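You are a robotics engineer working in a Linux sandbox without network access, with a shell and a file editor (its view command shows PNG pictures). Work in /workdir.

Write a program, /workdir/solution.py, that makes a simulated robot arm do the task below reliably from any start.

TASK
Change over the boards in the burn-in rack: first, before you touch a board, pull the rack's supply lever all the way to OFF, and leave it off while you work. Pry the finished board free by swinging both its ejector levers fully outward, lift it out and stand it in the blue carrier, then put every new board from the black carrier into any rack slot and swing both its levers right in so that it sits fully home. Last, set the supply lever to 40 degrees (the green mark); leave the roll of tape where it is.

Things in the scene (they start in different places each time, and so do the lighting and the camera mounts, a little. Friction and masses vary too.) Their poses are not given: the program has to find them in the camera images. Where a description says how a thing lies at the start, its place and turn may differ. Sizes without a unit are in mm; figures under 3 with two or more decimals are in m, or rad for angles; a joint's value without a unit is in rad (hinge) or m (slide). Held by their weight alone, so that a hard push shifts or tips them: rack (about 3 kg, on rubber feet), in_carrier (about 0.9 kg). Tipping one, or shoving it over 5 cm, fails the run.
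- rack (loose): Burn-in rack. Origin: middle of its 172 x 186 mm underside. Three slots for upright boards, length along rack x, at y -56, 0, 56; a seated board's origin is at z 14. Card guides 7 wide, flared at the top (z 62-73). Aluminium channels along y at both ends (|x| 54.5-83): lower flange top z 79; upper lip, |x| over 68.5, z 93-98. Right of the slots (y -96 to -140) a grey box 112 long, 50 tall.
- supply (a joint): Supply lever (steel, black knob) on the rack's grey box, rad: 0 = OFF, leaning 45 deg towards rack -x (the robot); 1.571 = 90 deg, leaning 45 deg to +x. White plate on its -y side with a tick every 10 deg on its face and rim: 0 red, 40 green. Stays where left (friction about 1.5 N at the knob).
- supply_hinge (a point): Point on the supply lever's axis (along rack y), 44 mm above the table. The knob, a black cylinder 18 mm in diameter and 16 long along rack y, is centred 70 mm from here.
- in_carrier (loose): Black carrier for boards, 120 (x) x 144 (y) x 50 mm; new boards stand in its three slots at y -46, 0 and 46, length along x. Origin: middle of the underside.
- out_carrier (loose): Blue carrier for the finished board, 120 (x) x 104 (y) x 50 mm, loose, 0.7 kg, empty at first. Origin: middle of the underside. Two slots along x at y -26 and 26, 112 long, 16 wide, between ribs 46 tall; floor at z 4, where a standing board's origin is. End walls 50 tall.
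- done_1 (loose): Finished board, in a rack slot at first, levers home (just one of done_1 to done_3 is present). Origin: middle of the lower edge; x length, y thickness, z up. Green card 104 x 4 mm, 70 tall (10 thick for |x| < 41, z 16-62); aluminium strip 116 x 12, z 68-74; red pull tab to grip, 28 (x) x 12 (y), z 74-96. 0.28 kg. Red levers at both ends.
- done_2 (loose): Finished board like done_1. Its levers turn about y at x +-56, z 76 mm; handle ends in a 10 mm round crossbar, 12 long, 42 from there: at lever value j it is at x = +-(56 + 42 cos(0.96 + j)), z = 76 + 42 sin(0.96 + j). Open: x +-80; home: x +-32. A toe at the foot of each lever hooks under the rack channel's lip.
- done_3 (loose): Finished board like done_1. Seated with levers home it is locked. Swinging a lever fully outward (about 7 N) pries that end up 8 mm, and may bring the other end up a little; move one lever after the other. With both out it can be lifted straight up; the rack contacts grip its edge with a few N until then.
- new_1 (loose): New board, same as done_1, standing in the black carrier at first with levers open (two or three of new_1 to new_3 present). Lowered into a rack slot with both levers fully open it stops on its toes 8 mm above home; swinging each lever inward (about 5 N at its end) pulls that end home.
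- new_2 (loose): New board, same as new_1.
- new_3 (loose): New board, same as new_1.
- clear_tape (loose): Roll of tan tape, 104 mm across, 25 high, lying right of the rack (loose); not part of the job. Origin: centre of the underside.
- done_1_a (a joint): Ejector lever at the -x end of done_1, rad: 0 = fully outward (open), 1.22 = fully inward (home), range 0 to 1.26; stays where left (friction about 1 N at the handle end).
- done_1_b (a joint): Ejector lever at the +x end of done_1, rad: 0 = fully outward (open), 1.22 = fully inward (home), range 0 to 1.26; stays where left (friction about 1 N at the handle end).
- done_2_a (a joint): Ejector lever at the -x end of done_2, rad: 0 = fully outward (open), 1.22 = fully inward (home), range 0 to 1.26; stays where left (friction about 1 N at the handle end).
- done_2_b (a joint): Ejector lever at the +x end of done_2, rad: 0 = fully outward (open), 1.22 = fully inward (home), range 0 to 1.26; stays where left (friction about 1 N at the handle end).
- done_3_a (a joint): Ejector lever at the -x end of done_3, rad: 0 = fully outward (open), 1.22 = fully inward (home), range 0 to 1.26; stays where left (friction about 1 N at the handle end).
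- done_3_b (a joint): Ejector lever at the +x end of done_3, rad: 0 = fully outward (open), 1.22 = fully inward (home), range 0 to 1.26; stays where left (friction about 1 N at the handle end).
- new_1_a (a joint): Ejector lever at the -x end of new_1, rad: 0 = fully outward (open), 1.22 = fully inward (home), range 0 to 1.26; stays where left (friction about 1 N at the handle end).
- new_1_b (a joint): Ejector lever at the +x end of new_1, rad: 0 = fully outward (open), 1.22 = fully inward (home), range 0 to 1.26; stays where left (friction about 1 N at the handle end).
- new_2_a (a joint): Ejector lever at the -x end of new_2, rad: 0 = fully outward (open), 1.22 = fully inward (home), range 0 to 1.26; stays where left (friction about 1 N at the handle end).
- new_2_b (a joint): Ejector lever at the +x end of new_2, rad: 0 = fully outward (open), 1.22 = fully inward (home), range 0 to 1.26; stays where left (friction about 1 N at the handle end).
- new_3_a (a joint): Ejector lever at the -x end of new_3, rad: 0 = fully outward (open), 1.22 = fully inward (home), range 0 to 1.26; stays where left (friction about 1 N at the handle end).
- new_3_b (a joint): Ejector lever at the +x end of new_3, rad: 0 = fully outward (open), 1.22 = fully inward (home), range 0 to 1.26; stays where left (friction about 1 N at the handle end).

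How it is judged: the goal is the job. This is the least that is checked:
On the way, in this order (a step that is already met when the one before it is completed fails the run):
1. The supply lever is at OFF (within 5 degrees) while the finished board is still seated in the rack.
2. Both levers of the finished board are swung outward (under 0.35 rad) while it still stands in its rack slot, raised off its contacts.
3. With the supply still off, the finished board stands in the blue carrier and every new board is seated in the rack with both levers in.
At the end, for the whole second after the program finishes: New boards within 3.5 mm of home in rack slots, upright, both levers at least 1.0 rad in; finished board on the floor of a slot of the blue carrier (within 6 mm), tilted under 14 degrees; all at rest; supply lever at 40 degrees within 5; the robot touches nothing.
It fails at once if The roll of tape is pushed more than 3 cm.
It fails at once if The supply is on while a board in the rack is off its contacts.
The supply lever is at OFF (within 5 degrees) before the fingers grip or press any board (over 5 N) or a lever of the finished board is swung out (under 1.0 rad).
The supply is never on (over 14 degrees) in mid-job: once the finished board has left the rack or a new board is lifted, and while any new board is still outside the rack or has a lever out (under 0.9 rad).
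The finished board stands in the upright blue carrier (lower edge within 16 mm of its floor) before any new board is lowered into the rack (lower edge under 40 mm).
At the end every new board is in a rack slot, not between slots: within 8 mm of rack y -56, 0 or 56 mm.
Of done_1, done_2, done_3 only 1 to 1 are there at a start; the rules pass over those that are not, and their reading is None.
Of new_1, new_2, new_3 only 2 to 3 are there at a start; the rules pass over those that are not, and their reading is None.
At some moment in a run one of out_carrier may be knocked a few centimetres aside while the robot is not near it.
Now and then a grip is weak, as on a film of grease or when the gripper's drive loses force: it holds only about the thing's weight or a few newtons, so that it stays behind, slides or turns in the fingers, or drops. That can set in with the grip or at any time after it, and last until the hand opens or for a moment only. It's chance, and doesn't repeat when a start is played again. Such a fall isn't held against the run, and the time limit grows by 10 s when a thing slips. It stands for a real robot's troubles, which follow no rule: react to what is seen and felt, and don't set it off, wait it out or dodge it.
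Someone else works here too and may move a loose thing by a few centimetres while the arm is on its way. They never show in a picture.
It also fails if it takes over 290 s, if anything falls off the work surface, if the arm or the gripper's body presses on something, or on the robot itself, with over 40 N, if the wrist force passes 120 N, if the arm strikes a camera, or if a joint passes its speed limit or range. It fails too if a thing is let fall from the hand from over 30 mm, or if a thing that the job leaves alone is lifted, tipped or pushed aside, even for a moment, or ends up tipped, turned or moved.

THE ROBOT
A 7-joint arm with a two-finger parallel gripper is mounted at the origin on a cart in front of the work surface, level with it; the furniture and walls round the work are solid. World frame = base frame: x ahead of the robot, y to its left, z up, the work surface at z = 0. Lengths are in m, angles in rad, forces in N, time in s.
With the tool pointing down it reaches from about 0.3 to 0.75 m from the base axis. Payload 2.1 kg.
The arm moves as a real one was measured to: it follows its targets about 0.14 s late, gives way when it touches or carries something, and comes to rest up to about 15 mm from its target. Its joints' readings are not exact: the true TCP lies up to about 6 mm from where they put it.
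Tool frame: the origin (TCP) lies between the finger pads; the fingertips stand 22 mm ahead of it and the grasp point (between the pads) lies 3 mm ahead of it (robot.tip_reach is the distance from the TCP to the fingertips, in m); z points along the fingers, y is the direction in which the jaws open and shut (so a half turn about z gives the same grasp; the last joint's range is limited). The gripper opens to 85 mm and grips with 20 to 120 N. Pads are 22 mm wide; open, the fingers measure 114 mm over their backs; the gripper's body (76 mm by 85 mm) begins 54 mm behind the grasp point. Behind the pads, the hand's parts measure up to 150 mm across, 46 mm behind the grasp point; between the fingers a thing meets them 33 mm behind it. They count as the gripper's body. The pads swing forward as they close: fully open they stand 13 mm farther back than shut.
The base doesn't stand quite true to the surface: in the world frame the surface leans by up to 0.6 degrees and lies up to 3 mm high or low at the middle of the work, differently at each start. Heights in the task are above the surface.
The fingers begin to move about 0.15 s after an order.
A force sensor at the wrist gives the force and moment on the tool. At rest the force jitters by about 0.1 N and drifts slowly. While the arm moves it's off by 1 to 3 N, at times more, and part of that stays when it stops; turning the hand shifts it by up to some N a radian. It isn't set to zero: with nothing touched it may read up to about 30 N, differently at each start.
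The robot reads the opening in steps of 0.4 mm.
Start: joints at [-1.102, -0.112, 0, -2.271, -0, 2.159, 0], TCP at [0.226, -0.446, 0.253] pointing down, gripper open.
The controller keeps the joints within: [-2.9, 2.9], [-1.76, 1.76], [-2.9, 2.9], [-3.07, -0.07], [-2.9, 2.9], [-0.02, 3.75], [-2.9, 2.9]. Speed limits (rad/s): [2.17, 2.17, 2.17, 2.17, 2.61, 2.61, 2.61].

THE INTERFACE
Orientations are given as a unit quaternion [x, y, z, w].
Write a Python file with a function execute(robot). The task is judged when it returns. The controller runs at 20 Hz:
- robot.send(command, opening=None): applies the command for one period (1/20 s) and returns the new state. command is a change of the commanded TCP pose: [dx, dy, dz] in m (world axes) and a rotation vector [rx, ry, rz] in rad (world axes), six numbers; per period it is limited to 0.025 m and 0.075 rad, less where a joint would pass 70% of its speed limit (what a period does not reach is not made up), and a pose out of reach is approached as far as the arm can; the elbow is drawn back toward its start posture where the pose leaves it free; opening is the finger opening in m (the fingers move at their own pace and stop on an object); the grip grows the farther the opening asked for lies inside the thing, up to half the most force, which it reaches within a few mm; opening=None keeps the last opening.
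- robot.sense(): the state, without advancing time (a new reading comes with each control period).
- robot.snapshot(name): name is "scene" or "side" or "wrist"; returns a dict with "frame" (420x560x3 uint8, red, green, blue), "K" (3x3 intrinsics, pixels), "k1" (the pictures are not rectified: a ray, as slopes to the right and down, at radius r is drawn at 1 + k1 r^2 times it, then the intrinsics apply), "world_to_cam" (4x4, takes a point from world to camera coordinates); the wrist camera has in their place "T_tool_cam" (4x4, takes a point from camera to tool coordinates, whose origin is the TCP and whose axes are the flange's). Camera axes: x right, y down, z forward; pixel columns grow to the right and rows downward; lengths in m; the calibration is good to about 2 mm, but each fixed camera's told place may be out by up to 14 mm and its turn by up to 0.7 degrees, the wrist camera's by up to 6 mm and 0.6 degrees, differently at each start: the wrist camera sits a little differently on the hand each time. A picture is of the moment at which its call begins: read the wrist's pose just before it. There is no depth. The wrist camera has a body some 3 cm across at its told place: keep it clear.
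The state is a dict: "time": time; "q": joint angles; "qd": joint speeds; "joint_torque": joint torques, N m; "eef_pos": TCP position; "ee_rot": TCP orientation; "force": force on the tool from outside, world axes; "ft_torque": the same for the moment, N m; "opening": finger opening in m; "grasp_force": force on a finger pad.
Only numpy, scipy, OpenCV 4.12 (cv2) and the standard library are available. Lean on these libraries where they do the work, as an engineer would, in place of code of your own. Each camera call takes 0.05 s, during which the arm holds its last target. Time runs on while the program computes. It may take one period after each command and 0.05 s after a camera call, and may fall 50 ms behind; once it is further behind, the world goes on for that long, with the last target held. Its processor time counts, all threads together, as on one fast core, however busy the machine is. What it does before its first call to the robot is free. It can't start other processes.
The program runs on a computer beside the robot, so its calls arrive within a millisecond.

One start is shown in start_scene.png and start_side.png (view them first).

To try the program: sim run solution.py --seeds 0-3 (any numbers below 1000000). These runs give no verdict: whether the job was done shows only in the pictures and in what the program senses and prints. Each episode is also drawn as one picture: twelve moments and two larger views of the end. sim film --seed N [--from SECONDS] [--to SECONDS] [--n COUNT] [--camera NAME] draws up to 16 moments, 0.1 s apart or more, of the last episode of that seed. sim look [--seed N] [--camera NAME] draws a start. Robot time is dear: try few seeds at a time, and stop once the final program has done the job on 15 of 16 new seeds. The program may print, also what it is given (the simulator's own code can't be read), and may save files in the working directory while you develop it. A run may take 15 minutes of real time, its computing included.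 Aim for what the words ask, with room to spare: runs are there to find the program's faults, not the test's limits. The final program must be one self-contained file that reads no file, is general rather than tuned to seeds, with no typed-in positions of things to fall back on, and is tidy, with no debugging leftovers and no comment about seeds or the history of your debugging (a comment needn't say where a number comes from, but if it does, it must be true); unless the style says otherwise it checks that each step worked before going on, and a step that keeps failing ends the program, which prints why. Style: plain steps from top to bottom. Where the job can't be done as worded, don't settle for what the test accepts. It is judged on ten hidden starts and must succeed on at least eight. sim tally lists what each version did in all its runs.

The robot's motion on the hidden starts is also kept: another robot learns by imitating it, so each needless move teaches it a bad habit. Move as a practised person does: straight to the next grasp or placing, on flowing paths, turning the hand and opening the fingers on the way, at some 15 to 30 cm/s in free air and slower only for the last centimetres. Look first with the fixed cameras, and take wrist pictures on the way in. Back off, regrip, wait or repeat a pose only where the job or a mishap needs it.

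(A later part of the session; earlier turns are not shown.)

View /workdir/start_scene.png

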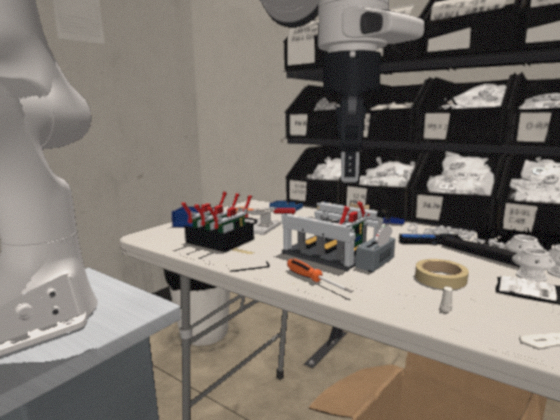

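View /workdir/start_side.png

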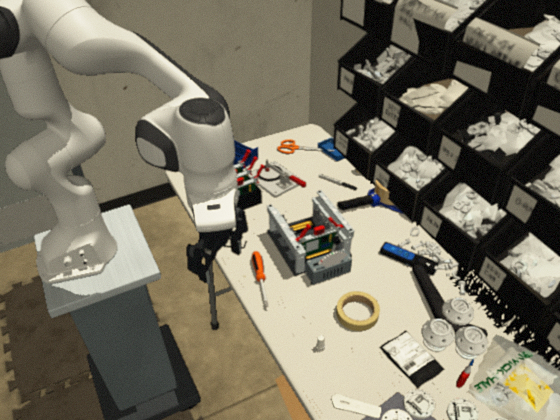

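```bash
cd /workdir; cat dev/part3.py; cat data/r77252.txt
```

```bash
cd /workdir; cat dev/part1.py
```

```bash
cd /workdir; cat dev/part2.py; cat dev/wrap.py; cat dev/show.py; cat dev/ed.py
```

```text

# ---------------------------------------------------------------- looking

TABLE_MIDDLE, TABLE_SPAN = (0.55, 0.0), 0.45    # the stretch of table within the arm's reach
FACING_YAWS = np.radians(np.arange(-36, 37, 6))
BLUR_LAG = 0.005    # motion blur trails behind the moment of a picture
TRIES = 3


class Cell:
    """The arm, and what is known of the things round it."""

    def __init__(self, robot):
        self.robot, self.arm = robot, Arm(robot)
        self.hand_to_camera = None
        self.rack = self.blue = None    # poses
        self.black = None               # pose on the table under the next new board
        self.slots = {}                 # rack slot -> (height, lever value) of the board in it
        self.held = None                # state, in the hand's frame, of the board in the fingers

    def fixed_view(self, name):
        shot = self.robot.snapshot(name)
        return View(shot, shot["world_to_cam"])

    def wrist_view(self, sharp=False):
        """A wrist picture; a sharp one is taken when the move under way has nearly ended."""
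        if sharp:
            self.arm.wait_for(lambda _: np.linalg.norm(self.arm.velocity()) < 0.055, 0.6)
        self.arm.read(self.robot.sense())
        pose = self.arm.pose()
        pose[:3] -= BLUR_LAG * self.arm.velocity()
        view = View(self.robot.snapshot("wrist"), self.hand_to_camera @ np.linalg.inv(matrix(pose)))
        view.pose = pose
        view.hide(placed(view.pose, hand_model(self.arm.state["opening"])))
        return view

    def levelled(self, pose):
        """The pose with the table's slight lean, as the rack shows it."""
        lean = pose_of(matrix(self.rack) @ matrix([0, 0, 0, 0, 0, pose[5] - self.rack[5]]))[3:5]
        return np.r_[pose[:3], lean, pose[5]]


def best(results):
    """Of (result, score, ...) tuples, the one with the highest score."""
    return max(results, key=lambda result: result[1])


def with_heading(pose, yaw):
    """The pose, or the same one turned by half a turn, whichever heads nearer to yaw."""
    return np.r_[pose[:5], pose[5] - np.pi * np.round((pose[5] - yaw) / np.pi)]


def calibrate_wrist_camera(cell):
    """Find how the camera sits on the hand from where it sees the open finger pads."""
    shot = cell.robot.snapshot("wrist")
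    view = View(shot, np.linalg.inv(shot["T_tool_cam"]) @ cell.arm.flip)
    pads = pad_model(cell.arm.state["opening"])
    offset, quality = view.fit(lambda x: placed(x, pads), np.zeros(6), [4 * MM] * 3 + [0.005] * 3, (18, 12, 6, 3, 3))
    if quality < 0.5:
        raise Failure("the wrist camera does not see the finger pads")
    cell.hand_to_camera = view.to_camera @ matrix(offset)


def search_rack(view, centre, span, resolution):
    """(pose, score, slot) of the rack with the finished board seated in one of its slots."""
    return best((*view.search(GOLD_MARKS + board_marks(LEVER_HOME, slot, SEATED_Z), (*centre[:2], 0), span,
                              FACING_YAWS, resolution), slot) for slot in RACK_SLOTS)


def search_carriers(cell):
    """Rough places of the two carriers from the fixed cameras."""
    views = [cell.fixed_view("side"), cell.fixed_view("scene")]
    for view in views:
        view.hide(placed(cell.rack, [(None, grid((-85, 85), (-93, 93), (0, 130)))]))
    blue, blue_score = best(view.search(BLUE_MARKS, (*TABLE_MIDDLE, 0), TABLE_SPAN,
                                        np.radians(np.arange(0, 180, 30)), 8 * MM) for view in views)
    for view in views:
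        black, black_score = view.search(board_marks(0), (*TABLE_MIDDLE, CARRIER_FLOOR_Z * MM), TABLE_SPAN,
                                         FACING_YAWS, 5 * MM)
        if black_score > 0.55:
            break
    if min(blue_score, black_score) < 0.35:
        raise Failure("the fixed cameras do not find both carriers")
    turned, quality = best(views[0].fit(lambda x: placed(x, BLUE_CARRIER), np.r_[blue[:5], yaw],
                                        [15 * MM, 15 * MM, 0, 0, 0, 0.4], (6, 4, 3, 2))
                           for yaw in np.radians((-45, 0, 45, 90)))
    cell.blue = with_heading(turned, 0.0) if quality > 0.5 else np.r_[blue[:5], 0]
    cell.blue[2] = cell.rack[2]
    cell.black = np.r_[black[:2], cell.rack[2], 0, 0, 0]


def see_rack(cell, view):
    """Update the rack's pose from a wrist picture; it may have been moved since the last one."""
    boards = [(None, part) for slot, (height, value) in cell.slots.items()
              for _, part in board_model([0, slot * MM, height * MM, 0, 0, 0, value, value])]

    def fit(start):
        return view.fit(lambda x: placed(x, RACK + boards), start, [6 * MM, 6 * MM, 4 * MM, 0.008, 0.008, 0.06])

    pose, quality = fit(cell.rack)
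    if quality < 0.65:
        marks = GOLD_MARKS + [mark for slot, (height, value) in cell.slots.items()
                              for mark in board_marks(value, slot, height)]
        guess, _ = view.search(marks, cell.rack, 0.045, cell.rack[5] + np.radians(np.arange(-15, 16, 2.5)), 2 * MM)
        pose, quality = best([(pose, quality), fit(cell.levelled(guess))])
    if quality < 0.45:
        raise Failure("the wrist camera does not find the rack")
    cell.rack = pose


def see_supply(cell, view):
    """The supply lever's angle."""
    def model(angle):
        x, z = knob_point(angle[0])
        return placed(shifted(cell.rack, x, KNOB_Y, z), [("dark", KNOB)])

    def darkness(angle):
        (_, knob), = model([angle])
        inside = view.project(0.8 * knob + 0.2 * knob.mean(0))
        return np.where(sample(view.hidden, inside, 255), -100, sample(view.colour("dark")[1], inside)).mean()

    guesses = sorted(np.radians(np.arange(0, 91, 4)), key=darkness)[-3:]
    angle, quality = best(view.fit(model, [guess], [0.05], (6, 3)) for guess in guesses)
    if quality < 0.35:
        raise Failure("the wrist camera does not see the supply knob")
    return angle[0]


def see_blue_carrier(cell, view, span, height):
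    """Update the blue carrier's pose, known to `span` sideways and to `height` up.  False if it is not seen."""
    def fit(start):
        return view.fit(lambda x: placed(x, BLUE_CARRIER), cell.levelled(start),
                        [8 * MM, 8 * MM, height, 0.003, 0.003, 0.1], (14, 8, 4, 3))

    pose, quality = fit(cell.blue)
    if quality < 0.8:
        guess, _ = view.search(BLUE_MARKS, cell.blue, span, np.radians(np.arange(0, 180, 7.5)), 3 * MM)
        pose, quality = best([(pose, quality), fit(guess), fit(guess + [0, 0, 0, 0, 0, np.pi / 2]),
                              fit(np.r_[guess[:5], cell.blue[5]])])
    if quality < 0.45:
        return False
    cell.blue = cell.levelled(with_heading(pose, 0.3 * cell.blue[5]))
    return True


def fit_board(view, pose, near_lever, far_lever):
    """(state, quality) of a board standing near a pose with its levers near the given values."""
    return view.fit(board_model, np.r_[pose[:6], near_lever, far_lever],
                    [4 * MM, 4 * MM, 3 * MM, 0.006, 0.004, 0.05, 0.06, 0.06])


def find_board(cell, view, near, span, turn):
    """The state of a board with open levers that stands within span and turn (degrees) of a pose, or None."""
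    guess, score = view.search(board_marks(0), near, span, near[5] + np.radians(np.arange(-turn, turn + 1, 3)))
    return fit_board(view, cell.levelled(guess), 0, 0)[0] if score > 0.5 else None


def see_new_boards(cell, view):
    """The boards standing in the black carrier, from right to left."""
    near = shifted(cell.black, z=CARRIER_FLOOR_Z)
    first = find_board(cell, view, near, 0.12, 24)
    if first is not None and view.share("blue", apply(matrix(first), grid((-30, 0, 30), (-16, 16), [40]))) > 0.6:
        view.hide(board_model(first))    # that is the finished board in the blue carrier
        first = find_board(cell, view, near, 0.12, 24)
    if first is None:
        return []
    others = [find_board(cell, view, shifted(first, y=k * BLACK_PITCH), 6 * MM, 0) for k in (-2, -1, 1, 2)]
    return sorted([first] + [state for state in others if state is not None], key=lambda state: state[1])


def see_held_board(cell, in_slot=False):
    """Update how the board sits in the fingers.  Returns the picture, with the board hidden in it.

    A turn of the board looks much like a turn of its near lever.  So the lever is measured
    only while the board is in its slot and cannot turn, and later only a clear turn is believed."""
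    view = cell.wrist_view()

    def model(x):
        return placed(view.pose, board_model(x))

    def fit(start, turn):
        return view.fit(model, start, [4 * MM, 0.5 * MM, 8 * MM, 0, turn, 0.003, 0.03 * in_slot, 0], (12, 6, 3, 3))

    turn = 0 if in_slot else 0.08
    state, quality = fit(cell.held, turn)
    if quality < 0.75:
        starts = [np.r_[shifted([0, 0, 0, 0, cell.held[4] + k * turn, 0], z=-GRIP_Z - slide), cell.held[6:]]
                  for slide in (0, 8, 16) for k in ([0] if in_slot else [-2.5, 0, 2.5])]
        state, quality = best([(state, quality + 0.05)] + [fit(start, turn) for start in starts])
    if quality < 0.55:
        raise Dropped
    if 0 < abs(state[4] - cell.held[4]) < np.radians(1.6):
        state, _ = fit(np.r_[state[:4], cell.held[4:]], 0)
    cell.held = state
    view.hide(model(state))
    return view


# ---------------------------------------------------------------- pushing levers

OVER_LEVERS_Z = 152    # fingertips clear of the levers of any standing board


def hop(arm, frame, x, y, z):
    """Go up over the levers, across, and down to (x, y, z) of a frame."""
    here = apply(np.linalg.inv(matrix(frame)), arm.goal[:3]) / MM
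    if here[2] < OVER_LEVERS_Z - 4:
        arm.go(shifted(frame, here[0], here[1], OVER_LEVERS_Z), within=0.6 * (OVER_LEVERS_Z - here[2]))
    arm.go(shifted(frame, x, y, OVER_LEVERS_Z), within=14)
    arm.go(shifted(frame, x, y, z), speed=MEDIUM, within=4)


def push_supply(cell, start, end):
    """Push the supply knob along its arc from one angle to another."""
    arm, side, path = cell.arm, np.sign(start - end), []
    for angle in np.linspace(start, end, 8):
        x, z = knob_point(angle)
        depth = 8.5 + side * x / 12    # reach lower where the lever leans towards the fingers
        path.append((x + side * (9 + PAD_HALF_WIDTH), KNOB_Y, z - depth))
    hop(arm, cell.rack, path[0][0] + 6 * side, *path[0][1:])
    arm.press(*[shifted(cell.rack, *spot) for spot in path], speed=0.11, limit=12,
              slack=5 if end < 0 else 1.2, touch=5)


def beside_crossbar(side, value, outside):
    """The x, in a board's frame, of the fingertips when they touch a lever's crossbar from outside or inside."""
    return lever_point(side, value)[0] + side * (5 + PAD_HALF_WIDTH) * (1 if outside else -1)


def swing_lever(cell, slot, side, values, heights):
    """Push a lever of the board in a slot from one value to another; True if the fingers get there."""
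    path = [shifted(cell.rack, beside_crossbar(side, value, values[1] > values[0]), slot, z)
            for value, z in zip(values, heights)]
    return cell.arm.press(*path, speed=SLOW, limit=15, slack=5.5, touch=8)


# ---------------------------------------------------------------- carrying boards

GRIP_Z = 73      # fingertips above a held board's lower edge
CARRY_Z = 146    # a carried board's lower edge above the table
READY = 0.032    # finger opening round a pull tab


def hand_for(cell, board_pose):
    """The hand's pose that puts the held board at a pose."""
    pose = pose_of(matrix(board_pose) @ np.linalg.inv(matrix(cell.held)))
    pose[5] -= 2 * np.pi * np.round((pose[5] - board_pose[5]) / (2 * np.pi))
    return pose


def held_in(cell, frame):
    """Where the held board's origin is in a frame, in mm."""
    return (np.linalg.inv(matrix(frame)) @ cell.arm.hand() @ matrix(cell.held))[:3, 3] / MM


def grip(cell, board):
    """Come down on a standing board's tab and grip it; True if the grip is firm."""
    arm, grasp = cell.arm, shifted(cell.levelled(board), z=GRIP_Z)
    arm.opening = READY
    arm.tare()
    if np.linalg.norm((arm.goal - shifted(grasp, z=35))[:2]) > 4 * MM:
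        arm.go(shifted(grasp, z=35), within=10)
    arm.start(grasp, speed=0.15)
    if not arm.run(within=2, limit=10):
        return False
    arm.opening = 0.0
    firm = arm.wait_for(lambda state: state["grasp_force"] > 40, 0.7) and arm.state["opening"] > 8 * MM
    cell.held = np.r_[pose_of(np.linalg.inv(arm.hand()) @ matrix(board)) * [1, 0, 1, 0, 1, 0], board[6:]]
    arm.holding = firm
    return firm


def lift(cell):
    """Lift the gripped board clear, checking on the way; False if it is sliding out of the fingers."""
    arm, rise = cell.arm, CARRY_Z - held_in(cell, cell.rack)[2]
    arm.start(shifted(arm.goal, z=rise), speed=0.26)
    for in_slot, remaining, most_slide in ((True, rise - 10, 5), (False, 35, 12)):
        if not arm.run(within=remaining, limit=18):
            raise Failure("the board is stuck in its slot")
        see_held_board(cell, in_slot)
        if cell.held[2] < -(GRIP_Z + most_slide) * MM or arm.state["grasp_force"] < 15:
            return False
    return True


def lower(cell, place, entered, limit):
    """Lower the held board into a slot: gently until it is `entered` mm above its place, and again at the end.

    Returns how many mm above the place it stops."""
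    arm = cell.arm
    arm.tare()
    for height, speed, within, most in ((entered, 0.07, 6, 4.5), (8, 0.16, 6, 9), (-2.5, 0.04, 0, limit)):
        if height < held_in(cell, place)[2]:
            arm.start(hand_for(cell, shifted(place, z=height)), speed=speed)
            if not arm.run(within, most):
                break
    arm.halt()
    return held_in(cell, place)[2]


def let_go(cell):
    arm = cell.arm
    arm.holding, arm.opening, cell.held = False, READY, None
    arm.wait_for(lambda state: state["opening"] > 0.016, 1.0)


def find_again(cell, place):
    """Open the hand over the slot that a board has slid into, and find the board there."""
    cell.arm.brake()
    let_go(cell)
    cell.arm.go(shifted(cell.levelled(place), z=130), speed=MEDIUM, within=10)
    board = find_board(cell, cell.wrist_view(sharp=True), place, 0.025, 6)
    if board is None:
        raise Dropped
    return board


def pick_up(cell, board):
    """Take a standing board out of its slot, setting it back and gripping afresh if it slips."""
    arm = cell.arm
    for _ in range(TRIES + 1):
        try:
            if grip(cell, board):
                if lift(cell):
                    return
                arm.brake()
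                see_held_board(cell)
                if lower(cell, cell.levelled(board), 42, 7) > 15:
                    lift(cell)    # it does not go back down, so it must not be let go
                    return
        except Dropped:
            pass
        board = find_again(cell, board)
    raise Failure("the board keeps slipping out of the fingers")


# ---------------------------------------------------------------- the steps of the job

def approach_rack(cell):
    """Find the rack and fly over it.  Returns the finished board's slot and the supply lever's angle."""
    side_view = cell.fixed_view("side")
    calibrate_wrist_camera(cell)
    rough, score, _ = search_rack(side_view, TABLE_MIDDLE, TABLE_SPAN, 5 * MM)
    if score < 0.7:
        raise Failure("the side camera does not find the rack")
    cell.arm.opening = 0.0
    cell.arm.go(shifted(rough, 40, -72, 195), within=25)
    view = cell.wrist_view()
    cell.rack, _, slot = search_rack(view, rough, 0.08, 2.5 * MM)
    cell.slots = {slot: (SEATED_Z, LEVER_HOME)}
    see_rack(cell, view)
    return slot, see_supply(cell, view)


def switch_off(cell, angle):
    for _ in range(TRIES):
        push_supply(cell, angle, -0.05)
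        search_carriers(cell)
        cell.arm.go(shifted(cell.arm.goal, 15, 0, 65), within=45)
        angle = see_supply(cell, cell.wrist_view())
        if angle < np.radians(3):
            return
    raise Failure("the supply lever does not go to OFF")


def pry_free(cell, slot):
    """Swing both levers of the finished board out.  Returns the raised board's state."""
    arm = cell.arm
    for _ in range(TRIES):
        arm.opening = 0.0
        arm.go(shifted(cell.rack, 0, slot, 160), within=15)
        see_rack(cell, cell.wrist_view(sharp=True))
        swung = True
        for side, z in ((-1, 120.5), (1, 123)):
            arm.go(shifted(cell.rack, 0, slot, z), speed=MEDIUM, within=4 if side < 0 else 15)
            swung &= swing_lever(cell, slot, side, (LEVER_HOME, -0.08), (z, z + 1))
        arm.opening = READY
        arm.go(shifted(cell.rack, 0, slot, 128), speed=MEDIUM, within=8)
        view = cell.wrist_view(sharp=True)
        board, quality = best(fit_board(view, shifted(cell.rack, 0, slot, ON_TOES_Z), value, 0) for value in (0, 0.25))
        if swung and quality > 0.6 and max(board[6:]) < 0.15:
            cell.slots = {}
            return board
        cell.slots[slot] = (ON_TOES_Z, 0)
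    raise Failure("the finished board's levers do not swing out")


def carry_to_blue_carrier(cell):
    """Carry the held board over the blue carrier.  Returns its slot that is farther from the black one."""
    arm = cell.arm
    for _ in range(TRIES):
        arm.go(hand_for(cell, shifted(cell.blue, z=CARRY_Z)), within=60)
        if see_blue_carrier(cell, see_held_board(cell), 0.11, 1 * MM):
            slot = max(BLUE_SLOTS, key=lambda y: np.linalg.norm((shifted(cell.blue, y=y) - cell.black)[:2]))
            arm.go(hand_for(cell, shifted(cell.blue, y=slot, z=CARRY_Z)), within=25)
            return slot
        search_carriers(cell)
    raise Failure("the wrist camera does not find the blue carrier")


def lower_into_blue_carrier(cell, slot):
    arm = cell.arm
    for _ in range(2 * TRIES):
        arm.go(hand_for(cell, shifted(cell.blue, y=slot, z=68)), within=14)
        before = cell.blue
        if not see_blue_carrier(cell, see_held_board(cell), 0.05, 3 * MM):
            arm.go(hand_for(cell, shifted(cell.blue, y=slot, z=CARRY_Z)))
            see_blue_carrier(cell, see_held_board(cell), 0.11, 4 * MM)
        elif np.linalg.norm((cell.blue - before)[:2]) < 8 * MM:    # else it has been moved: follow it, look again
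            arm.go(hand_for(cell, shifted(cell.blue, y=slot, z=60)), within=6)
            above_floor = lower(cell, shifted(cell.blue, y=slot, z=CARRIER_FLOOR_Z), 38, 5)
            see_blue_carrier(cell, see_held_board(cell), 0.04, 2 * MM)
            if above_floor < 8 and abs(held_in(cell, cell.blue)[1] - slot) < 7:
                return
            arm.go(shifted(arm.goal, z=64 - above_floor), speed=MEDIUM, within=10)
    raise Failure("the finished board does not go into the blue carrier")


def stand_in_blue_carrier(cell):
    slot = carry_to_blue_carrier(cell)
    try:
        lower_into_blue_carrier(cell, slot)
    except Dropped:    # it may well have slid into the slot
        cell.arm.brake()
    let_go(cell)
    cell.arm.go(shifted(cell.blue, y=slot, z=190), within=70)
    if find_board(cell, cell.wrist_view(), shifted(cell.blue, y=slot, z=CARRIER_FLOOR_Z), 0.02, 0) is None:
        raise Failure("the finished board does not stand in the blue carrier")


def take_new_board(cell):
    """Take the rightmost board out of the black carrier.  Returns how many were standing in it."""
    arm = cell.arm
    arm.opening = READY
    arm.go(shifted(cell.black, 25, 0, 200), within=25)
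    boards = see_new_boards(cell, cell.wrist_view())
    count = len(boards)
    for _ in range(TRIES):
        if boards:
            arm.go(shifted(cell.levelled(boards[0]), z=138), within=12)
            board, quality = fit_board(cell.wrist_view(), boards[0], 0, 0)
            if quality > 0.55:
                cell.black = shifted(boards[1] if boards[1:] else board, z=-CARRIER_FLOOR_Z)
                pick_up(cell, board)
                return count
        arm.go(shifted(cell.black, 25, 0, 220))
        boards = see_new_boards(cell, cell.wrist_view())
        count = max(count, len(boards))
    raise Failure("the wrist camera finds no new board")


def lower_into_rack(cell, slot):
    """Lower the held board into the guides of a slot, as far as it goes."""
    arm, nudge = cell.arm, 0.0
    arm.go(hand_for(cell, shifted(cell.rack, 0, slot, 108)), within=14)
    for _ in range(TRIES + 1):
        see_rack(cell, see_held_board(cell))
        arm.go(hand_for(cell, shifted(cell.rack, nudge, slot, 86)), speed=MEDIUM, within=5)
        above_toes = lower(cell, shifted(cell.rack, nudge, slot, ON_TOES_Z), 42, 9)
        if above_toes < 10:
            return
        # The moment tells which end of the card has caught on its guide.
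        nudge += 1.2 * np.sign(arm.moment() @ matrix(cell.rack)[:3, 1])
        arm.go(shifted(arm.goal, z=100 - ON_TOES_Z - above_toes), speed=MEDIUM)
    raise Failure("the new board does not go into its slot")


def stand_in_rack(cell, slot):
    """Carry the held board to a rack slot, set it down on its toes and let go."""
    cell.arm.go(hand_for(cell, shifted(cell.rack, 0, slot, CARRY_Z)), within=28)
    for attempt in range(TRIES):
        try:
            if attempt == 0:
                lower_into_rack(cell, slot)
            elif grip(cell, find_again(cell, shifted(cell.rack, 0, slot, ON_TOES_Z))):
                see_held_board(cell, in_slot=True)
                lower(cell, shifted(cell.rack, 0, slot, ON_TOES_Z), 42, 14)
            see_held_board(cell)
            if held_in(cell, cell.rack)[2] < ON_TOES_Z + 3:
                let_go(cell)
                return
        except Dropped:
            pass
    raise Failure("the new board does not go down onto its toes")


def lock_in(cell, slot):
    """Swing both levers of the board in a slot right in, and check that it sits home."""
    arm = cell.arm
    arm.go(shifted(cell.rack, 0, slot, OVER_LEVERS_Z), within=32)
    arm.opening = 0.0
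    cell.slots[slot] = (SEATED_Z, LEVER_HOME)
    for _ in range(TRIES):
        for side, end in ((-1, 1.29), (1, 1.33)):    # past home, as the board has some play along its slot
            hop(arm, cell.rack, beside_crossbar(side, 0, True) + 7 * side, slot, 124.5)
            swing_lever(cell, slot, side, (0, end), (124.5, 121.5))
        arm.go(shifted(arm.goal, 3, 0, 65), within=15)
        view = cell.wrist_view()
        see_rack(cell, view)
        board, quality = fit_board(view, shifted(cell.rack, 0, slot, SEATED_Z), LEVER_HOME, LEVER_HOME)
        if quality > 0.6 and min(board[6:]) > 1.1 and board[2] - cell.rack[2] < (SEATED_Z + 2.5) * MM:
            return
    raise Failure("the new board's levers do not pull it home")


def set_supply(cell):
    arm, angle = cell.arm, 0.0
    for _ in range(TRIES):
        arm.opening = 0.0
        push_supply(cell, angle, SUPPLY_SETTING)
        arm.go(shifted(arm.goal, 5 * np.sign(angle - SUPPLY_SETTING), 0, 70), within=45)
        arm.opening = 0.06
        arm.run()
        view = cell.wrist_view()
        see_rack(cell, view)
        angle = see_supply(cell, view)
        if abs(angle - SUPPLY_SETTING) < np.radians(2.5):
            return
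    raise Failure("the supply lever does not stay at the green mark")


def execute(robot):
    cell = Cell(robot)
    try:
        slot, supply_angle = approach_rack(cell)
        switch_off(cell, supply_angle)
        pick_up(cell, pry_free(cell, slot))
        stand_in_blue_carrier(cell)

        waiting = 2
        for slot in reversed(RACK_SLOTS):
            waiting = max(waiting, take_new_board(cell)) - 1
            stand_in_rack(cell, slot)
            lock_in(cell, slot)
            if not waiting:
                break

        set_supply(cell)
    except Dropped:
        print("Stopped: a board has fallen")
        cell.arm.holding = False
        cell.arm.brake()
        cell.arm.wait_for(lambda s: False, 1.0)
        cell.wrist_view(); cell.fixed_view("side"); cell.fixed_view("scene")
    except Failure as failure:
        print("Stopped:", failure)
  0.00 #0 v1 calibrate_wrist_camera<approach_rack q=0.87 [-0.97 -0.17  2.64] [ 0.08 -0.02  0.  ] []
  0.00    v0 search best<search_rack s=0.98 [ 525. -165.    0.] [0. 0. 0.] []
  0.00    v0 search best<search_rack s=1.27 [ 525. -220.    0.] [ 0.  0. -6.] []
  0.00    v0 search best<search_rack s=1.56 [ 520. -275.    0.] [ 0.  0. -6.] []
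  1.55    v2 search best<search_rack s=0.83 [ 532.5 -260.     0. ] [ 0.  0. -6.] []
  1.55    v2 search best<search_rack s=1.50 [ 540. -205.    0.] [ 0.  0. -6.] []
  1.55    v2 search best<search_rack s=1.83 [ 532.5 -260.     0. ] [ 0.  0. -6.] []
  1.55 #1 v2 fit<see_rack q=0.90 [ 533.95 -259.98    0.88] [ 0.16  0.44 -4.91] []
  1.55 #2 v2 best<see_supply q=0.00 [76.]
  1.55 #3 v2 best<see_supply q=0.00 [71.73]
  1.55 #4 v2 best<see_supply q=0.00 [72.]
```

```text
"""Change over the boards in the burn-in rack.

The fixed cameras give rough places.  The wrist camera, calibrated against the
finger pads, then fits outline models of the things on the way in.  Levers are
pushed with the shut fingertips; boards are carried by their pull tabs.

A pose is (x, y, z, roll, pitch, yaw).  The hand's frame has its origin at the
shut fingertips, z up along the fingers, and the camera on its -x side.
Dimensions of things are written in mm, everything else in m, rad, N and s.
"""
import itertools

import cv2
import numpy as np
from scipy.interpolate import make_interp_spline
from scipy.spatial.transform import Rotation

cv2.setNumThreads(1)

MM = 1e-3
PERIOD = 0.05


class Failure(Exception):
    """A step that cannot be completed."""


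class Dropped(Exception):
    """The board has left the fingers."""


# ---------------------------------------------------------------- geometry

def matrix(pose):
    x, y, z, roll, pitch, yaw = pose[:6]
    T = np.eye(4)
    T[:3, :3] = (cv2.Rodrigues(np.array([0.0, 0.0, yaw]))[0]
                 @ cv2.Rodrigues(np.array([roll, pitch, 0.0]))[0])
    T[:3, 3] = x, y, z
    return T


def pose_of(T):
    yaw = np.arctan2(T[1, 0] - T[0, 1], T[0, 0] + T[1, 1])
    tilt = cv2.Rodrigues(matrix([0, 0, 0, 0, 0, -yaw])[:3, :3] @ T[:3, :3])[0].ravel()
    return np.r_[T[:3, 3], tilt[:2], yaw]


def shifted(pose, x=0.0, y=0.0, z=0.0):
    """The pose moved along its own axes by so many mm."""
    return np.r_[apply(matrix(pose), np.array([x, y, z]) * MM), pose[3:6]]


def apply(T, points):
    return points @ T[:3, :3].T + T[:3, 3]


def difference(A, B):
    """Shift and rotation vector, in world axes, that take frame B to frame A."""
    return np.r_[A[:3, 3] - B[:3, 3], cv2.Rodrigues(A[:3, :3] @ B[:3, :3].T)[0].ravel()]


def grid(xs, ys, zs):
    """All combinations of the coordinates: with two of each, the corners of a box."""
    return np.array(list(itertools.product(xs, ys, zs)), float) * MM


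def rounded(corners, radius):
    """A box with its edges rounded."""
    outward = np.sign(corners - corners.mean(0))[:, None]
    spokes = np.array([s for s in itertools.product((0, 1), repeat=3) if any(s)], float)
    spokes /= np.linalg.norm(spokes, axis=1, keepdims=True)
    return (corners[:, None] + outward * (spokes - 1) * radius * MM).reshape(-1, 3)


def roller(radius, length, bevel):
    """A bevelled cylinder along y."""
    angles = np.linspace(0, 2 * np.pi, 16, endpoint=False)
    rims = [(radius, length / 2 - bevel), (radius - bevel, length / 2)]
    return np.array([(r * np.cos(a), side * y, r * np.sin(a))
                     for r, y in rims for side in (-1, 1) for a in angles]) * MM


# ---------------------------------------------------------------- the things
# A model is a list of convex parts (colour, corners), rearmost first.
# A part of colour None only hides what is behind it.

SIDES = (-1, 1)
RACK_SLOTS = (-56, 0, 56)
BLUE_SLOTS = (-26, 26)
BLACK_PITCH = 46
SEATED_Z, ON_TOES_Z, CARRIER_FLOOR_Z = 14, 22, 4
LEVER_HOME = 1.22
KNOB_Y = -117.6
SUPPLY_SETTING = np.radians(40)
PAD_HALF_WIDTH = 11

SCREW = roller(4, 1.5, 0)[:, [0, 2, 1]]
RACK = ([("dark", SCREW + corner) for corner in grid((-74.8, 74.8), (-86.8, 86.8), [98.7])]
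        + [("gold", rounded(grid((-38.4, 38.4), (y - 4.3, y + 4.3), (15.7, 24.3)), 4.3))
           for y in np.add.outer(RACK_SLOTS, (-5.5, 5.5)).ravel()])
KNOB = roller(9, 16, 1)
BLUE_CARRIER = ([("blue", grid((-58, 58), (-52, 52), (0, 13))),
                 ("blue", grid((-58, 58), (-37, 37), (0, 46)))]
                + [("blue", grid((57 * s, 60 * s), (-52, 52), (0, 50))) for s in SIDES])
BOARD_BODY = [(None, grid((-52, 52), (-2, 2), (0, 70))),
              (None, grid((-41, 41), (-5, 5), (16, 62))),
              (None, grid((-58, 58), (-6, 6), (68, 74)))]
TAB = rounded(grid((-14, 14), (-6, 6), (73.6, 95.4)), 3)
LEVER = [("red", roller(5.4, 8.6, 0)),
         ("red", np.vstack([grid([6], (-4.5, 4.5), (-1.5, 1.5)), grid([42], (-4.5, 4.5), (-3, 3))])),
         ("red", roller(5, 11.8, 1) + [42 * MM, 0, 0])]


def placed(pose, model):
    T = matrix(pose)
    return [(colour, apply(T, part)) for colour, part in model]


def board_model(state):
    """A board's state is its pose and then the values of its -x and +x levers."""
    parts = BOARD_BODY + [("red", TAB)]
    for side, value in zip(SIDES, state[6:8]):
        lever = placed([56 * MM, 0, 76 * MM, 0, -(0.96 + value), 0], LEVER)
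        parts += [(colour, part * [side, 1, 1]) for colour, part in lever]
    return placed(state, parts)


def lever_point(side, value, radius=42):
    """(x, z) in the board's frame of a point on a lever; by default its crossbar."""
    return side * (56 + radius * np.cos(0.96 + value)), 76 + radius * np.sin(0.96 + value)


def knob_point(angle):
    """(x, z) of the supply knob in the rack's frame."""
    return 70 * np.sin(angle - np.pi / 4), 44 + 70 * np.cos(angle - np.pi / 4)


def tip_height(opening):
    """How far the fingertips stand behind their shut position, in mm."""
    return 13 * (opening / 0.0856) ** 2


def pad_model(opening):
    """The finger pads in the hand's frame, behind the links that hold them."""
    gap, tip = opening / MM / 2, tip_height(opening)
    profile = [(6 + 5 * np.cos(a), 5 - 5 * np.sin(a)) for a in np.linspace(0, np.pi / 2, 5)] + [(11, 37.5)]
    parts = []
    for s in SIDES:
        faces = (s * gap, s * (gap + 6.7))
        parts += [("dark", np.vstack([grid((-x, x), faces, [tip + z]) for x, z in profile])),
                  (None, grid((-16, 0), (s * (gap + 6), s * (gap + 25)), (tip + 14, tip + 60))),
                  (None, grid((-5, 20), (s * (gap + 1), s * (gap + 25)), (tip + 34, tip + 60)))]
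    return parts


def hand_model(opening):
    """All that the hand hides from the wrist camera."""
    gap, tip = opening / MM / 2, tip_height(opening)
    parts = [grid((-4.5, 15), (-40, 40), (68, 95))]
    for s in SIDES:
        parts += [grid((-10, 11), (s * gap, s * (gap + 7.5)), (tip + 1, tip + 40)),
                  grid((-9, 9), (s * (gap + 2), s * (gap + 14)), (tip + 8, tip + 40)),
                  np.vstack([grid((-14, 20), (s * (gap + 1), s * (gap + 22)), (tip + 39, tip + 48)),
                             grid((-17, 15), (s * 7, s * (0.5 * gap + 54)), (80, 95))])]
    return [(None, part) for part in parts]


# Marks are (colour, weight, points): places on a thing where that colour must show, or must not.

GOLD_MARKS = [("gold", 1, grid((-32, -16, 0, 16, 32), np.add.outer(RACK_SLOTS, (-5, 5)).ravel(), [22]))]
BLUE_MARKS = [("blue", 1, np.vstack([grid((-57, 57), (-48, 0, 48), (2, 48)), grid([0], (-48, 48), [2])]))]


def board_marks(value, y=0, z=0):
    spots = [(x, 93) for x in (-10, 0, 10)]
    spots += [lever_point(side, value, radius) for side in SIDES for radius in (22, 40, 44)]
    marks = [("red", 1, np.array([(x, y, z + round(height)) for x, height in spots]) * MM)]
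    if value == 0:
        marks.append(("red", -0.6, grid((-38, -28, 30, 40), [y], [z + 74])))
    return marks


# ---------------------------------------------------------------- vision

# For each colour: its HSV ranges, and the mix of R, G and B in which its edges are located.
COLOURS = {
    "red": ([((0, 105, 40), (5, 255, 255)), ((171, 105, 40), (180, 255, 255))], (1, -0.5, -0.5)),
    "gold": ([((14, 105, 55), (28, 255, 255))], (0.5, 0.5, -1)),
    "blue": ([((102, 58, 28), (124, 255, 255))], (-1, 0, 0.55)),
    "dark": ([((0, 0, 0), (180, 255, 60))], (-0.33, -0.33, -0.33)),
}


def sample(image, pixels, border=0, method=cv2.INTER_LINEAR):
    where = np.float32(pixels if pixels.ndim == 3 else pixels[None])
    return cv2.remap(image, where, None, method, borderValue=border).reshape(pixels.shape[:-1])


class View:
    """A white-balanced picture with its camera, and a mask of what is hidden in it."""

    def __init__(self, shot, to_camera):
        self.K, self.k1, self.to_camera = shot["K"], shot["k1"], to_camera
        pixels = shot["frame"][::6, ::6].reshape(-1, 3)
        pixels = pixels[np.argsort(pixels.sum(1))]
        black = 0.6 * pixels[:len(pixels) // 30].mean(0)
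        white = pixels[int(0.8 * len(pixels)):int(0.95 * len(pixels))].mean(0)
        gain = 215 / (white - black)
        self.rgb = cv2.transform(shot["frame"], np.c_[np.diag(gain), -gain * black])
        self.hsv = cv2.cvtColor(cv2.GaussianBlur(self.rgb, (3, 3), 0.7), cv2.COLOR_RGB2HSV)
        self.hidden = np.zeros(self.rgb.shape[:2], np.uint8)
        self.colours = {}

    def project(self, points):
        p = apply(self.to_camera, points)
        slope = p[..., :2] / np.maximum(p[..., 2:], 0.01)
        r2 = np.minimum(slope[..., :1] ** 2 + slope[..., 1:] ** 2, 1.5)
        return slope * (1 + self.k1 * r2) * self.K[0, 0] + self.K[:2, 2]

    def colour(self, name):
        """The mask of a colour, and an image that is bright where it shows."""
        if name not in self.colours:
            ranges, mix = COLOURS[name]
            mask = sum(cv2.inRange(self.hsv, low, high) for low, high in ranges)
            if name == "blue":    # shaded faces next to lit ones may look just dark
                lit = cv2.morphologyEx(mask, cv2.MORPH_OPEN, np.ones((3, 3)))
                mask |= cv2.dilate(lit, np.ones((11, 11))) & cv2.inRange(self.hsv, (0, 0, 30), (180, 255, 75))
            self.colours[name] = mask / np.float32(255), cv2.transform(np.float32(self.rgb), np.float32([mix]))
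        return self.colours[name]

    def hide(self, model):
        for _, part in model:
            cv2.fillConvexPoly(self.hidden, cv2.convexHull(np.int32(self.project(part) * 16)), 255, shift=4)

    def share(self, colour, points):
        """The share of the points that show a colour."""
        return sample(self.colour(colour)[0], self.project(points)).mean()

    def search(self, marks, centre, span, yaws, cell=2.5 * MM):
        """The level pose within span of centre at which most marks show their colour, and its score."""
        margin = int(max(np.hypot(*points[:, :2].T).max() for *_, points in marks) / cell) + 2
        half = int(span / cell)
        steps = cell * np.arange(-half - margin, half + margin + 1)
        plane = np.stack(np.meshgrid(centre[0] + steps, centre[1] + steps, [centre[2]], indexing="ij"), -1)[:, :, 0]
        size = 2 * half + 1
        score = np.zeros((len(yaws), size, size), np.float32)
        for colour, weight, points in marks:
            shown = cv2.blur(np.where(self.hidden, np.float32(0.3), self.colour(colour)[0]), (3, 3))
            for z in np.unique(points[:, 2]):
                level = sample(shown, self.project(plane + [0, 0, z]), 0.3) * weight / len(points)
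                for layer, yaw in zip(score, yaws):
                    turned = apply(matrix([0, 0, 0, 0, 0, yaw]), points[points[:, 2] == z])
                    for i, j in np.rint(turned[:, :2] / cell).astype(int) + margin:
                        layer += level[i:i + size, j:j + size]
        k, i, j = np.unravel_index(score.argmax(), score.shape)
        return np.r_[plane[i + margin, j + margin], 0, 0, yaws[k]], float(score.max())

    def outline(self, model):
        """Samples of a model's visible outline: (corner a, corner b, share from a to b, pixel, normal, colour)."""
        pixels = self.project(np.vstack([part for _, part in model]))
        labels = np.zeros_like(self.hidden)
        rows, first = [], 0
        for label, (colour, part) in enumerate(model, 1):
            a = first + cv2.convexHull(np.float32(pixels[first:first + len(part)]), returnPoints=False).ravel()
            first += len(part)
            cv2.fillConvexPoly(labels, np.int32(pixels[a] * 16), label, shift=4)
            if colour:
                b = np.roll(a, -1)
                lengths = np.hypot(*(pixels[b] - pixels[a]).T) + 1e-9
                ends = np.cumsum(lengths)
                count = int(np.clip(ends[-1] / 3, 24, 120))
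                along = (np.arange(count) + 0.5) * ends[-1] / count
                i = np.searchsorted(ends, along)
                rows.append((a[i], b[i], 1 - (ends[i] - along) / lengths[i], np.full(count, label)))
        a, b, share, label = map(np.concatenate, zip(*rows))
        edge = pixels[b] - pixels[a]
        point = pixels[a] + share[:, None] * edge
        normal = edge[:, ::-1] * [1, -1] / np.linalg.norm(edge, axis=1, keepdims=True)
        inner, outer = (sample(labels | self.hidden, point + d * normal, 255, cv2.INTER_NEAREST) for d in (-1.5, 2.5))
        names = np.array([""] + [colour or "" for colour, _ in model] + [""] * (255 - len(model)))
        free = (inner == label) & (outer < label) & (names[outer] != names[label])
        return a[free], b[free], share[free], point[free], normal[free], names[label[free]]

    def edge_offsets(self, colour, point, normal, reach):
        """How far along each normal the colour ends, in pixels; nan where it does not."""
        mask, image = self.colour(colour)
        steps = np.arange(-reach - 2.0, reach + 3)
        lines = point[:, None] + steps[:, None] * normal[:, None]
        level, inside = sample(image, lines), sample(mask, lines)
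        fall = -np.gradient(level, axis=1)
        before, here, after = fall[:, 1:-3], fall[:, 2:-2], fall[:, 3:-1]
        if colour == "dark":
            ends = level[:, :-4] > 0.75 * level[:, 4:]
        else:
            ends = (np.maximum(inside[:, :-4], inside[:, 1:-3]) > 0.5) & (inside[:, 4:] < 0.5)
        ends &= (here >= before) & (here > after) & (here > 3)
        merit = ends * np.sqrt(np.abs(here)) / (1 + (1.5 * steps[2:-2] / reach) ** 2)
        best = np.arange(len(point)), merit.argmax(1)
        fraction = 0.5 * (before - after)[best] / np.minimum((before - 2 * here + after)[best], -1e-6)
        return np.where(merit[best] > 0, steps[2:-2][best[1]] + fraction, np.nan)

    def fit(self, model, start, spread, reaches=(10, 6, 3, 3)):
        """Fit the outline of model(x) to the picture, x being start give or take spread.

        Returns x and the share of the visible outline that lies on an edge."""
        x, spread = np.array(start, float), np.array(spread, float)
        free = np.flatnonzero(spread)
        nudges = np.diag(spread)[free]

        def corners(values):
            return self.project(np.vstack([part for _, part in model(values)]))

        base = corners(x)
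        slopes = np.stack([(corners(x + 1e-3 * nudge) - base) * 1e3 for nudge in nudges], -1)
        total = np.zeros(len(free))
        for reach in reaches:
            a, b, share, point, normal, colours = self.outline(model(x))
            if len(a) < 25:
                return x, 0.0
            offset = np.empty(len(a))
            for colour in set(colours):
                own = colours == colour
                offset[own] = self.edge_offsets(colour, point[own], normal[own], reach)
            found = np.isfinite(offset)
            slope = slopes[a] + share[:, None, None] * (slopes[b] - slopes[a])
            A, offset = np.einsum("ni,nik->nk", normal, slope)[found], offset[found]
            step = np.zeros(len(free))
            for scale in reach / np.array([2, 3, 5, 6]):
                weighted = A.T * 0.5 / (1 + ((offset - A @ step) / scale) ** 2)
                step = np.linalg.solve(weighted @ A + np.eye(len(free)), weighted @ offset - total)
            total += step
            x += step @ nudges
        return x, np.sum(np.abs(offset - A @ step) < 1.2) / len(a)
```

```text

# ---------------------------------------------------------------- the arm

# Link lengths (a, d, alpha in quarter turns), gains and dry friction of the arm's own servo.
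LINKS = [(0, 0.333, 0), (0, 0, -1), (0, 0.316, 1), (0.0825, 0, 1), (-0.0825, 0.384, -1), (0, 0, 1), (0.088, 0, 1)]
FLANGE = 0.107
JOINT_STIFFNESS, FLANGE_STIFFNESS = np.diag([40, 30, 50, 25, 35, 25, 10]), np.diag([400] * 3 + [15] * 3)
JOINT_DAMPING, FLANGE_DAMPING = np.diag([4, 6, 5, 5, 3, 2, 1]), np.diag([37] * 3 + [2] * 3)
JOINT_FRICTION = np.array([0.92, 1.5, 0.75, 0.85, 1.1, 0.48, 0.38])

LEAD_TIME = 0.088
ERROR_GAIN = np.array([1.8] * 3 + [0.7] * 3)
INTEGRAL_GAIN, SPEED_GAIN, INERTIA_GAIN = 5.0, 0.115, 0.012
WINDUP = np.array([3 * MM] * 3 + [0.015] * 3)

FAST, MEDIUM, SLOW = 0.36, 0.20, 0.09    # top speeds of a move; its mean speed is about half
ACCELERATION = 0.6


def jacobians(q, point):
    """The arm's Jacobians at a point and at the flange."""
    T, axes, origins = np.eye(4), [], []
    for (a, d, twist), angle in zip(LINKS, q):
        T = T @ matrix([a, 0, 0, twist * np.pi / 2, 0, 0]) @ matrix([0, 0, d, 0, 0, angle])
        axes.append(T[:3, 2])
        origins.append(T[:3, 3])
    return [np.hstack([np.cross(axes, p - np.array(origins)), axes]).T for p in (point, T[:3, 3] + FLANGE * T[:3, 2])]


class Arm:
    """Follows a sum of overlapping minimum-jerk moves, making up for the arm's lag and friction."""

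    def __init__(self, robot):
        self.robot = robot
        self.state = robot.sense()
        self.flip = matrix([0, 0, robot.tip_reach, np.pi, 0, 0])
        self.target = self.tcp()
        self.goal = self.pose()
        self.moves = []
        self.opening, self.holding = None, False
        self.clock = 0.0
        self.integral, self.sliding = np.zeros(6), np.zeros(7)
        self.wrenches = [np.r_[self.state["force"], self.state["ft_torque"]]] * 4
        self.tare()

    def tcp(self):
        T = np.eye(4)
        T[:3, :3], T[:3, 3] = Rotation.from_quat(self.state["ee_rot"]).as_matrix(), self.state["eef_pos"]
        return T

    def hand(self):
        return self.tcp() @ self.flip

    def pose(self):
        return pose_of(self.hand())

    def velocity(self):
        return jacobians(self.state["q"], self.state["eef_pos"])[0][:3] @ self.state["qd"]

    def tare(self):
        """Take the present state as that of touching nothing."""
        self.zero, self.free_integral = np.mean(self.wrenches, 0), self.integral.copy()

    def force(self):
        return (np.mean(self.wrenches[-2:], 0) - self.zero)[:3]

    def moment(self):
        return (np.mean(self.wrenches[-2:], 0) - self.zero)[3:]

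    def planned(self, ahead=0.0):
        pose = self.goal.copy()
        for start, duration, to_go in self.moves:
            u = np.clip((self.clock + ahead - start) / duration, 0, 1)
            pose -= to_go(u ** 3 * (10 - 15 * u + 6 * u * u))
        return pose

    def read(self, state):
        """Take a new state.  The plan's clock waits if the program has computed for long."""
        self.clock += min(state["time"] - self.state["time"], 4 * PERIOD)
        self.state = state
        self.moves = [move for move in self.moves if self.clock < move[0] + move[1]]

    def step(self):
        self.read(self.robot.sense())

        def frame(ahead):
            return matrix(self.planned(ahead)) @ self.flip

        def velocity(ahead):
            return difference(frame(ahead + PERIOD / 2), frame(ahead - PERIOD / 2)) / PERIOD

        error = difference(frame(0), self.tcp())
        now, soon, later = velocity(0), velocity(LEAD_TIME), velocity(LEAD_TIME + PERIOD)
        J, J_flange = jacobians(self.state["q"], self.state["eef_pos"])
        inverse, actual = np.linalg.pinv(J), J @ self.state["qd"]

        # The target is set off by as much as the servo needs to overcome each joint's friction and damping.
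        wanted = inverse @ (soon + 6.5 * error - actual) + self.state["qd"]
        self.sliding += (np.sign(wanted) - self.sliding) * np.minimum(1, np.abs(wanted) * PERIOD / 0.0024)
        torque = (0.78 * JOINT_FRICTION * self.sliding
                  + (JOINT_DAMPING + J_flange.T @ FLANGE_DAMPING @ J_flange) @ inverse @ soon)
        offset = J @ np.linalg.solve(JOINT_STIFFNESS + J_flange.T @ FLANGE_STIFFNESS @ J_flange, torque)

        self.integral += INTEGRAL_GAIN * PERIOD * np.clip(error, -WINDUP, WINDUP)
        self.integral = np.clip(self.integral, -6 * WINDUP, 6 * WINDUP)
        offset += (INERTIA_GAIN * (later - soon) / PERIOD + SPEED_GAIN * (now - actual)
                   + ERROR_GAIN * np.clip(error, -3 * WINDUP, 3 * WINDUP) + self.integral)

        command = difference(frame(LEAD_TIME), self.target) + offset
        command /= max(1, np.linalg.norm(command[:3]) / 0.024, np.linalg.norm(command[3:]) / 0.072)
        self.target[:3, 3] += command[:3]
        self.target[:3, :3] = cv2.Rodrigues(command[3:])[0] @ self.target[:3, :3]
        self.read(self.robot.send(command, self.opening))
        self.wrenches = self.wrenches[1:] + [np.r_[self.state["force"], self.state["ft_torque"]]]
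        if self.holding and self.state["opening"] < 6 * MM:
            self.holding = False
            raise Dropped

    def start(self, *poses, speed=FAST):
        """Begin a move through the poses, on top of what is left of earlier moves."""
        self.read(self.robot.sense())
        path = np.array([self.goal, *poses])
        steps = np.diff(path, axis=0)
        lengths = np.maximum(np.linalg.norm(steps[:, :3], axis=1), 1e-5)
        length, turn = lengths.sum(), np.linalg.norm(steps[:, 3:], axis=1).sum()
        duration = max(1.875 * length / speed, np.sqrt(5.8 * length / ACCELERATION), 1.875 * turn / 1.2, np.sqrt(turn), 0.45)
        to_go = make_interp_spline(np.r_[0, np.cumsum(lengths)] / length, path[-1] - path, k=min(2, len(poses)))
        self.moves.append((self.clock, duration, to_go))
        self.goal = path[-1]

    def run(self, within=0.0, limit=25.0):
        """Move on until so many mm from the goal.  Stops, and returns False, at a force over the limit."""
        while self.moves and np.linalg.norm((self.goal - self.planned()) * [1, 1, 1, 0.1, 0.1, 0.1]) >= within * MM:
            self.step()
            if np.linalg.norm(self.force()) > limit:
                self.halt()
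                return False
        return True

    def go(self, *poses, speed=FAST, within=0.0):
        """A move through free air."""
        self.start(*poses, speed=speed)
        if not self.run(within):
            raise Failure("the hand ran into something")

    def press(self, *poses, speed, limit, slack, touch):
        """Push along a path with at most the force `limit`, and with at most `touch` in its last `slack` mm.

        True if the hand gets that far."""
        direction = poses[-1][:3] - poses[-2][:3]
        direction /= np.linalg.norm(direction)
        self.tare()
        self.start(*poses, speed=speed)
        for _ in range(int((self.moves[-1][1] + 0.6) / PERIOD)):
            self.step()
            to_go, resistance = (self.goal - self.pose())[:3] @ direction / MM, -self.force() @ direction
            if resistance > (touch if to_go < slack else limit) or np.linalg.norm(self.force()) > 25:
                break
            if not self.moves and to_go < slack / 2:
                break
        self.halt()
        return to_go < slack

    def halt(self):
        """Stay where the hand is now and stop pressing."""
        self.moves, self.goal = [], np.r_[self.pose()[:3], self.planned()[3:]]
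        self.integral = self.free_integral.copy()

    def brake(self):
        """Give up the moves under way and slow smoothly to rest."""
        pose, velocity = self.planned(), (self.planned(0.01) - self.planned()) / 0.01
        self.goal = pose + 0.15 * velocity
        self.moves = [(self.clock - 0.28, 0.56, lambda done: 0.3 * velocity * (1 - done))]
        self.run()

    def wait_for(self, condition, timeout):
        for _ in range(int(timeout / PERIOD)):
            if condition(self.state):
                return True
            self.step()
        return False


# ======== development wrapper
import pickle as _pk, sys as _sys, time as _time, traceback as _tb
np.set_printoptions(precision=2,suppress=True,linewidth=170)
_L=dict(steps=[],fits=[],views=[],txt=[]);_arm=[None]
def _say(*a): _L['txt'].append(f"{_arm[0].state['time']:6.2f} "+' '.join(str(x) for x in a))
def _fmt(x):
    x=np.array(x,float)
    return f'{x[:3]*1e3} {np.degrees(x[3:6])} {x[6:]}' if len(x)>=6 else str(np.degrees(x))
def _caller():
    f=_sys._getframe(2)
    while f.f_code.co_name.startswith('<'):f=f.f_back
    return f.f_code.co_name+'<'+f.f_back.f_code.co_name
def _patch():
    i0,s0,f0,q0,v0=Arm.__init__,Arm.step,View.fit,View.search,View.__init__
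    def init(s,r): _arm[0]=s;i0(s,r)
    def step(s):
        try:s0(s)
        finally:_L['steps'].append((s.state,s.planned(),s.pose(),s.force()))
    def vinit(s,shot,tc):
        v0(s,shot,tc);s.n=len(_L['views']);_L['views'].append((shot,tc,_arm[0].state))
    def fit(s,model,start,*a,**k):
        x,q=f0(s,model,start,*a,**k);_L['fits'].append((s.n,model(x),s.hidden.copy(),_caller(),x,q));_L['txt'].append((_arm[0].state['time'],f'#{len(_L["fits"])-1} v{s.n} {_caller()} q={q:.2f}',x));return x,q
    def search(s,*a,**k):
        x,q=q0(s,*a,**k);_L['txt'].append((_arm[0].state['time'],f'   v{s.n} search {_caller()} s={q:.2f}',x));return x,q
    Arm.__init__,Arm.step,View.fit,View.search,View.__init__=init,step,fit,search,vinit
    g=globals()
    for name in _TRACE:
        if name in g:
            def mk(fn,name):
                def w(*a,**k):
                    _say('>>',name);r=fn(*a,**k);_say('<<',name,'M',_arm[0].moment(),'' if r is None else r,'F',_arm[0].force(),'err',(_arm[0].goal-_arm[0].pose())[:3]*1e3);return r
                return w
            g[name]=mk(g[name],name)
_TRACE='push_supply swing_lever grip lift lower let_go recover'.split()
_execute=execute
def execute(robot):
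    _patch();_L['cell']=None
    try:_execute(robot)
    except Exception as e:
        print(_tb.format_exc()[-900:])
    finally:
        key=int(abs(_L['views'][0][1][0,3])*1e7)%100000;print('key',key);print('newseen',sorted({t[1].split()[0] for t in _L['txt'] if not isinstance(t,str) and 'search find_board<see_new' in t[1]}),[t[1][-4:] for t in _L['txt'] if not isinstance(t,str) and 'search find_board<see_new' in t[1]],'\nweak',[(round(s[0]['time'],2),round(s[0]['grasp_force'])) for a,s in zip(_L['steps'],_L['steps'][1:]) if a[0]['grasp_force']>50 and s[0]['grasp_force']<45 and s[0]['opening']<.0122]);print('held',[(round(_L['views'][f[0]][2]['time'],1),round(f[4][2]*1e3),round(np.degrees(f[4][4]))) for f in _L['fits'] if 'held' in f[3] and f[5]>.7 and (abs(f[4][2]+.072)>.0035 or abs(f[4][4])>.02)]);print('locked',[(round(f[4][6],2).item(),round(f[4][7],2).item()) for f in _L['fits'] if 'lock_in' in f[3] and len(f[4])==8],'supply',[np.degrees(f[4][0]).round(1).item() for f in _L['fits'] if 'supply' in f[3] and f[5]>.6][-1:],'calls',[t.split()[2][:4] for t in _L['txt'] if isinstance(t,str) and ('>> grip' in t or '>> lower' in t or '>> recover' in t)])
        _L['txt']=[t if isinstance(t,str) else f'{t[0]:6.2f} {t[1]} {_fmt(t[2])}' for t in _L['txt']]
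        _pk.dump(_L,open(f'/workdir/data/r{key}.pkl','wb'));open(f'/workdir/data/r{key}.txt','w').write('\n'.join(_L['txt'])+'\n')
import sys,pickle;sys.path.insert(0,'/workdir')
from solution import *
from dbg import *
from plot import plot
L=pickle.load(open(f'data/r{sys.argv[1]}.pkl','rb'))
if sys.argv[2]=='p':
    t0,t1=map(float,sys.argv[3:5]);S=[s for s in L['steps'] if t0<=s[0]['time']<=t1];t=[s[0]['time'] for s in S]
    rack=[f[4] for f in L['fits'] if 'see_rack' in f[3] and L['views'][f[0]][2]['time']<=t1][-1];Ti=np.linalg.inv(matrix(rack))
    P=apply(Ti,np.array([s[2][:3] for s in S]))*1e3;Q=apply(Ti,np.array([s[1][:3] for s in S]))*1e3;F=np.array([s[3] for s in S])@Ti[:3,:3].T
    plot([('x',t,np.c_[P[:,0],Q[:,0]]),('z',t,np.c_[P[:,2],Q[:,2]]),('err',t,Q-P),('F',t,F),('speed',t,np.linalg.norm(np.gradient(P,t,axis=0),axis=1)),('grip',t,[(s[0]['grasp_force'],s[0]['opening']*1e3) for s in S])],'pics/a.png',H=200)
    if len(sys.argv)>5:
        for a,p,q,f,s in zip(t,P,Q,F,S):print(f'{a:.2f}',p.round(1),(q-p).round(1),f.round(1),round(s[0]['grasp_force'],1),round(s[0]['opening']*1e3,1))
else:
    ims=[]
    for a in sys.argv[2:]:
        if a[0]=='v':n,m,h=int(a[1:]),None,None
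        else:n,m,h=L['fits'][int(a)][:3]
        v=View(*L['views'][n][:2])
        if h is not None:v.hidden=h
        im=draw(v,m,1.6);cv2.putText(im,a,(5,25),0,.8,(0,0,255),2);ims.append(im)
    sheet(ims,'pics/b.png',2)
def sub(fn,pairs):
    s=open(fn).read()
    for a,b in pairs:
        assert a in s,(fn,a)
        s=s.replace(a,b)
    open(fn,'w').write(s)
def cut(fn,a,b,new):
    s=open(fn).read();i=s.index(a);j=s.index(b,i) if b else len(s);open(fn,'w').write(s[:i]+new+s[j:])
```

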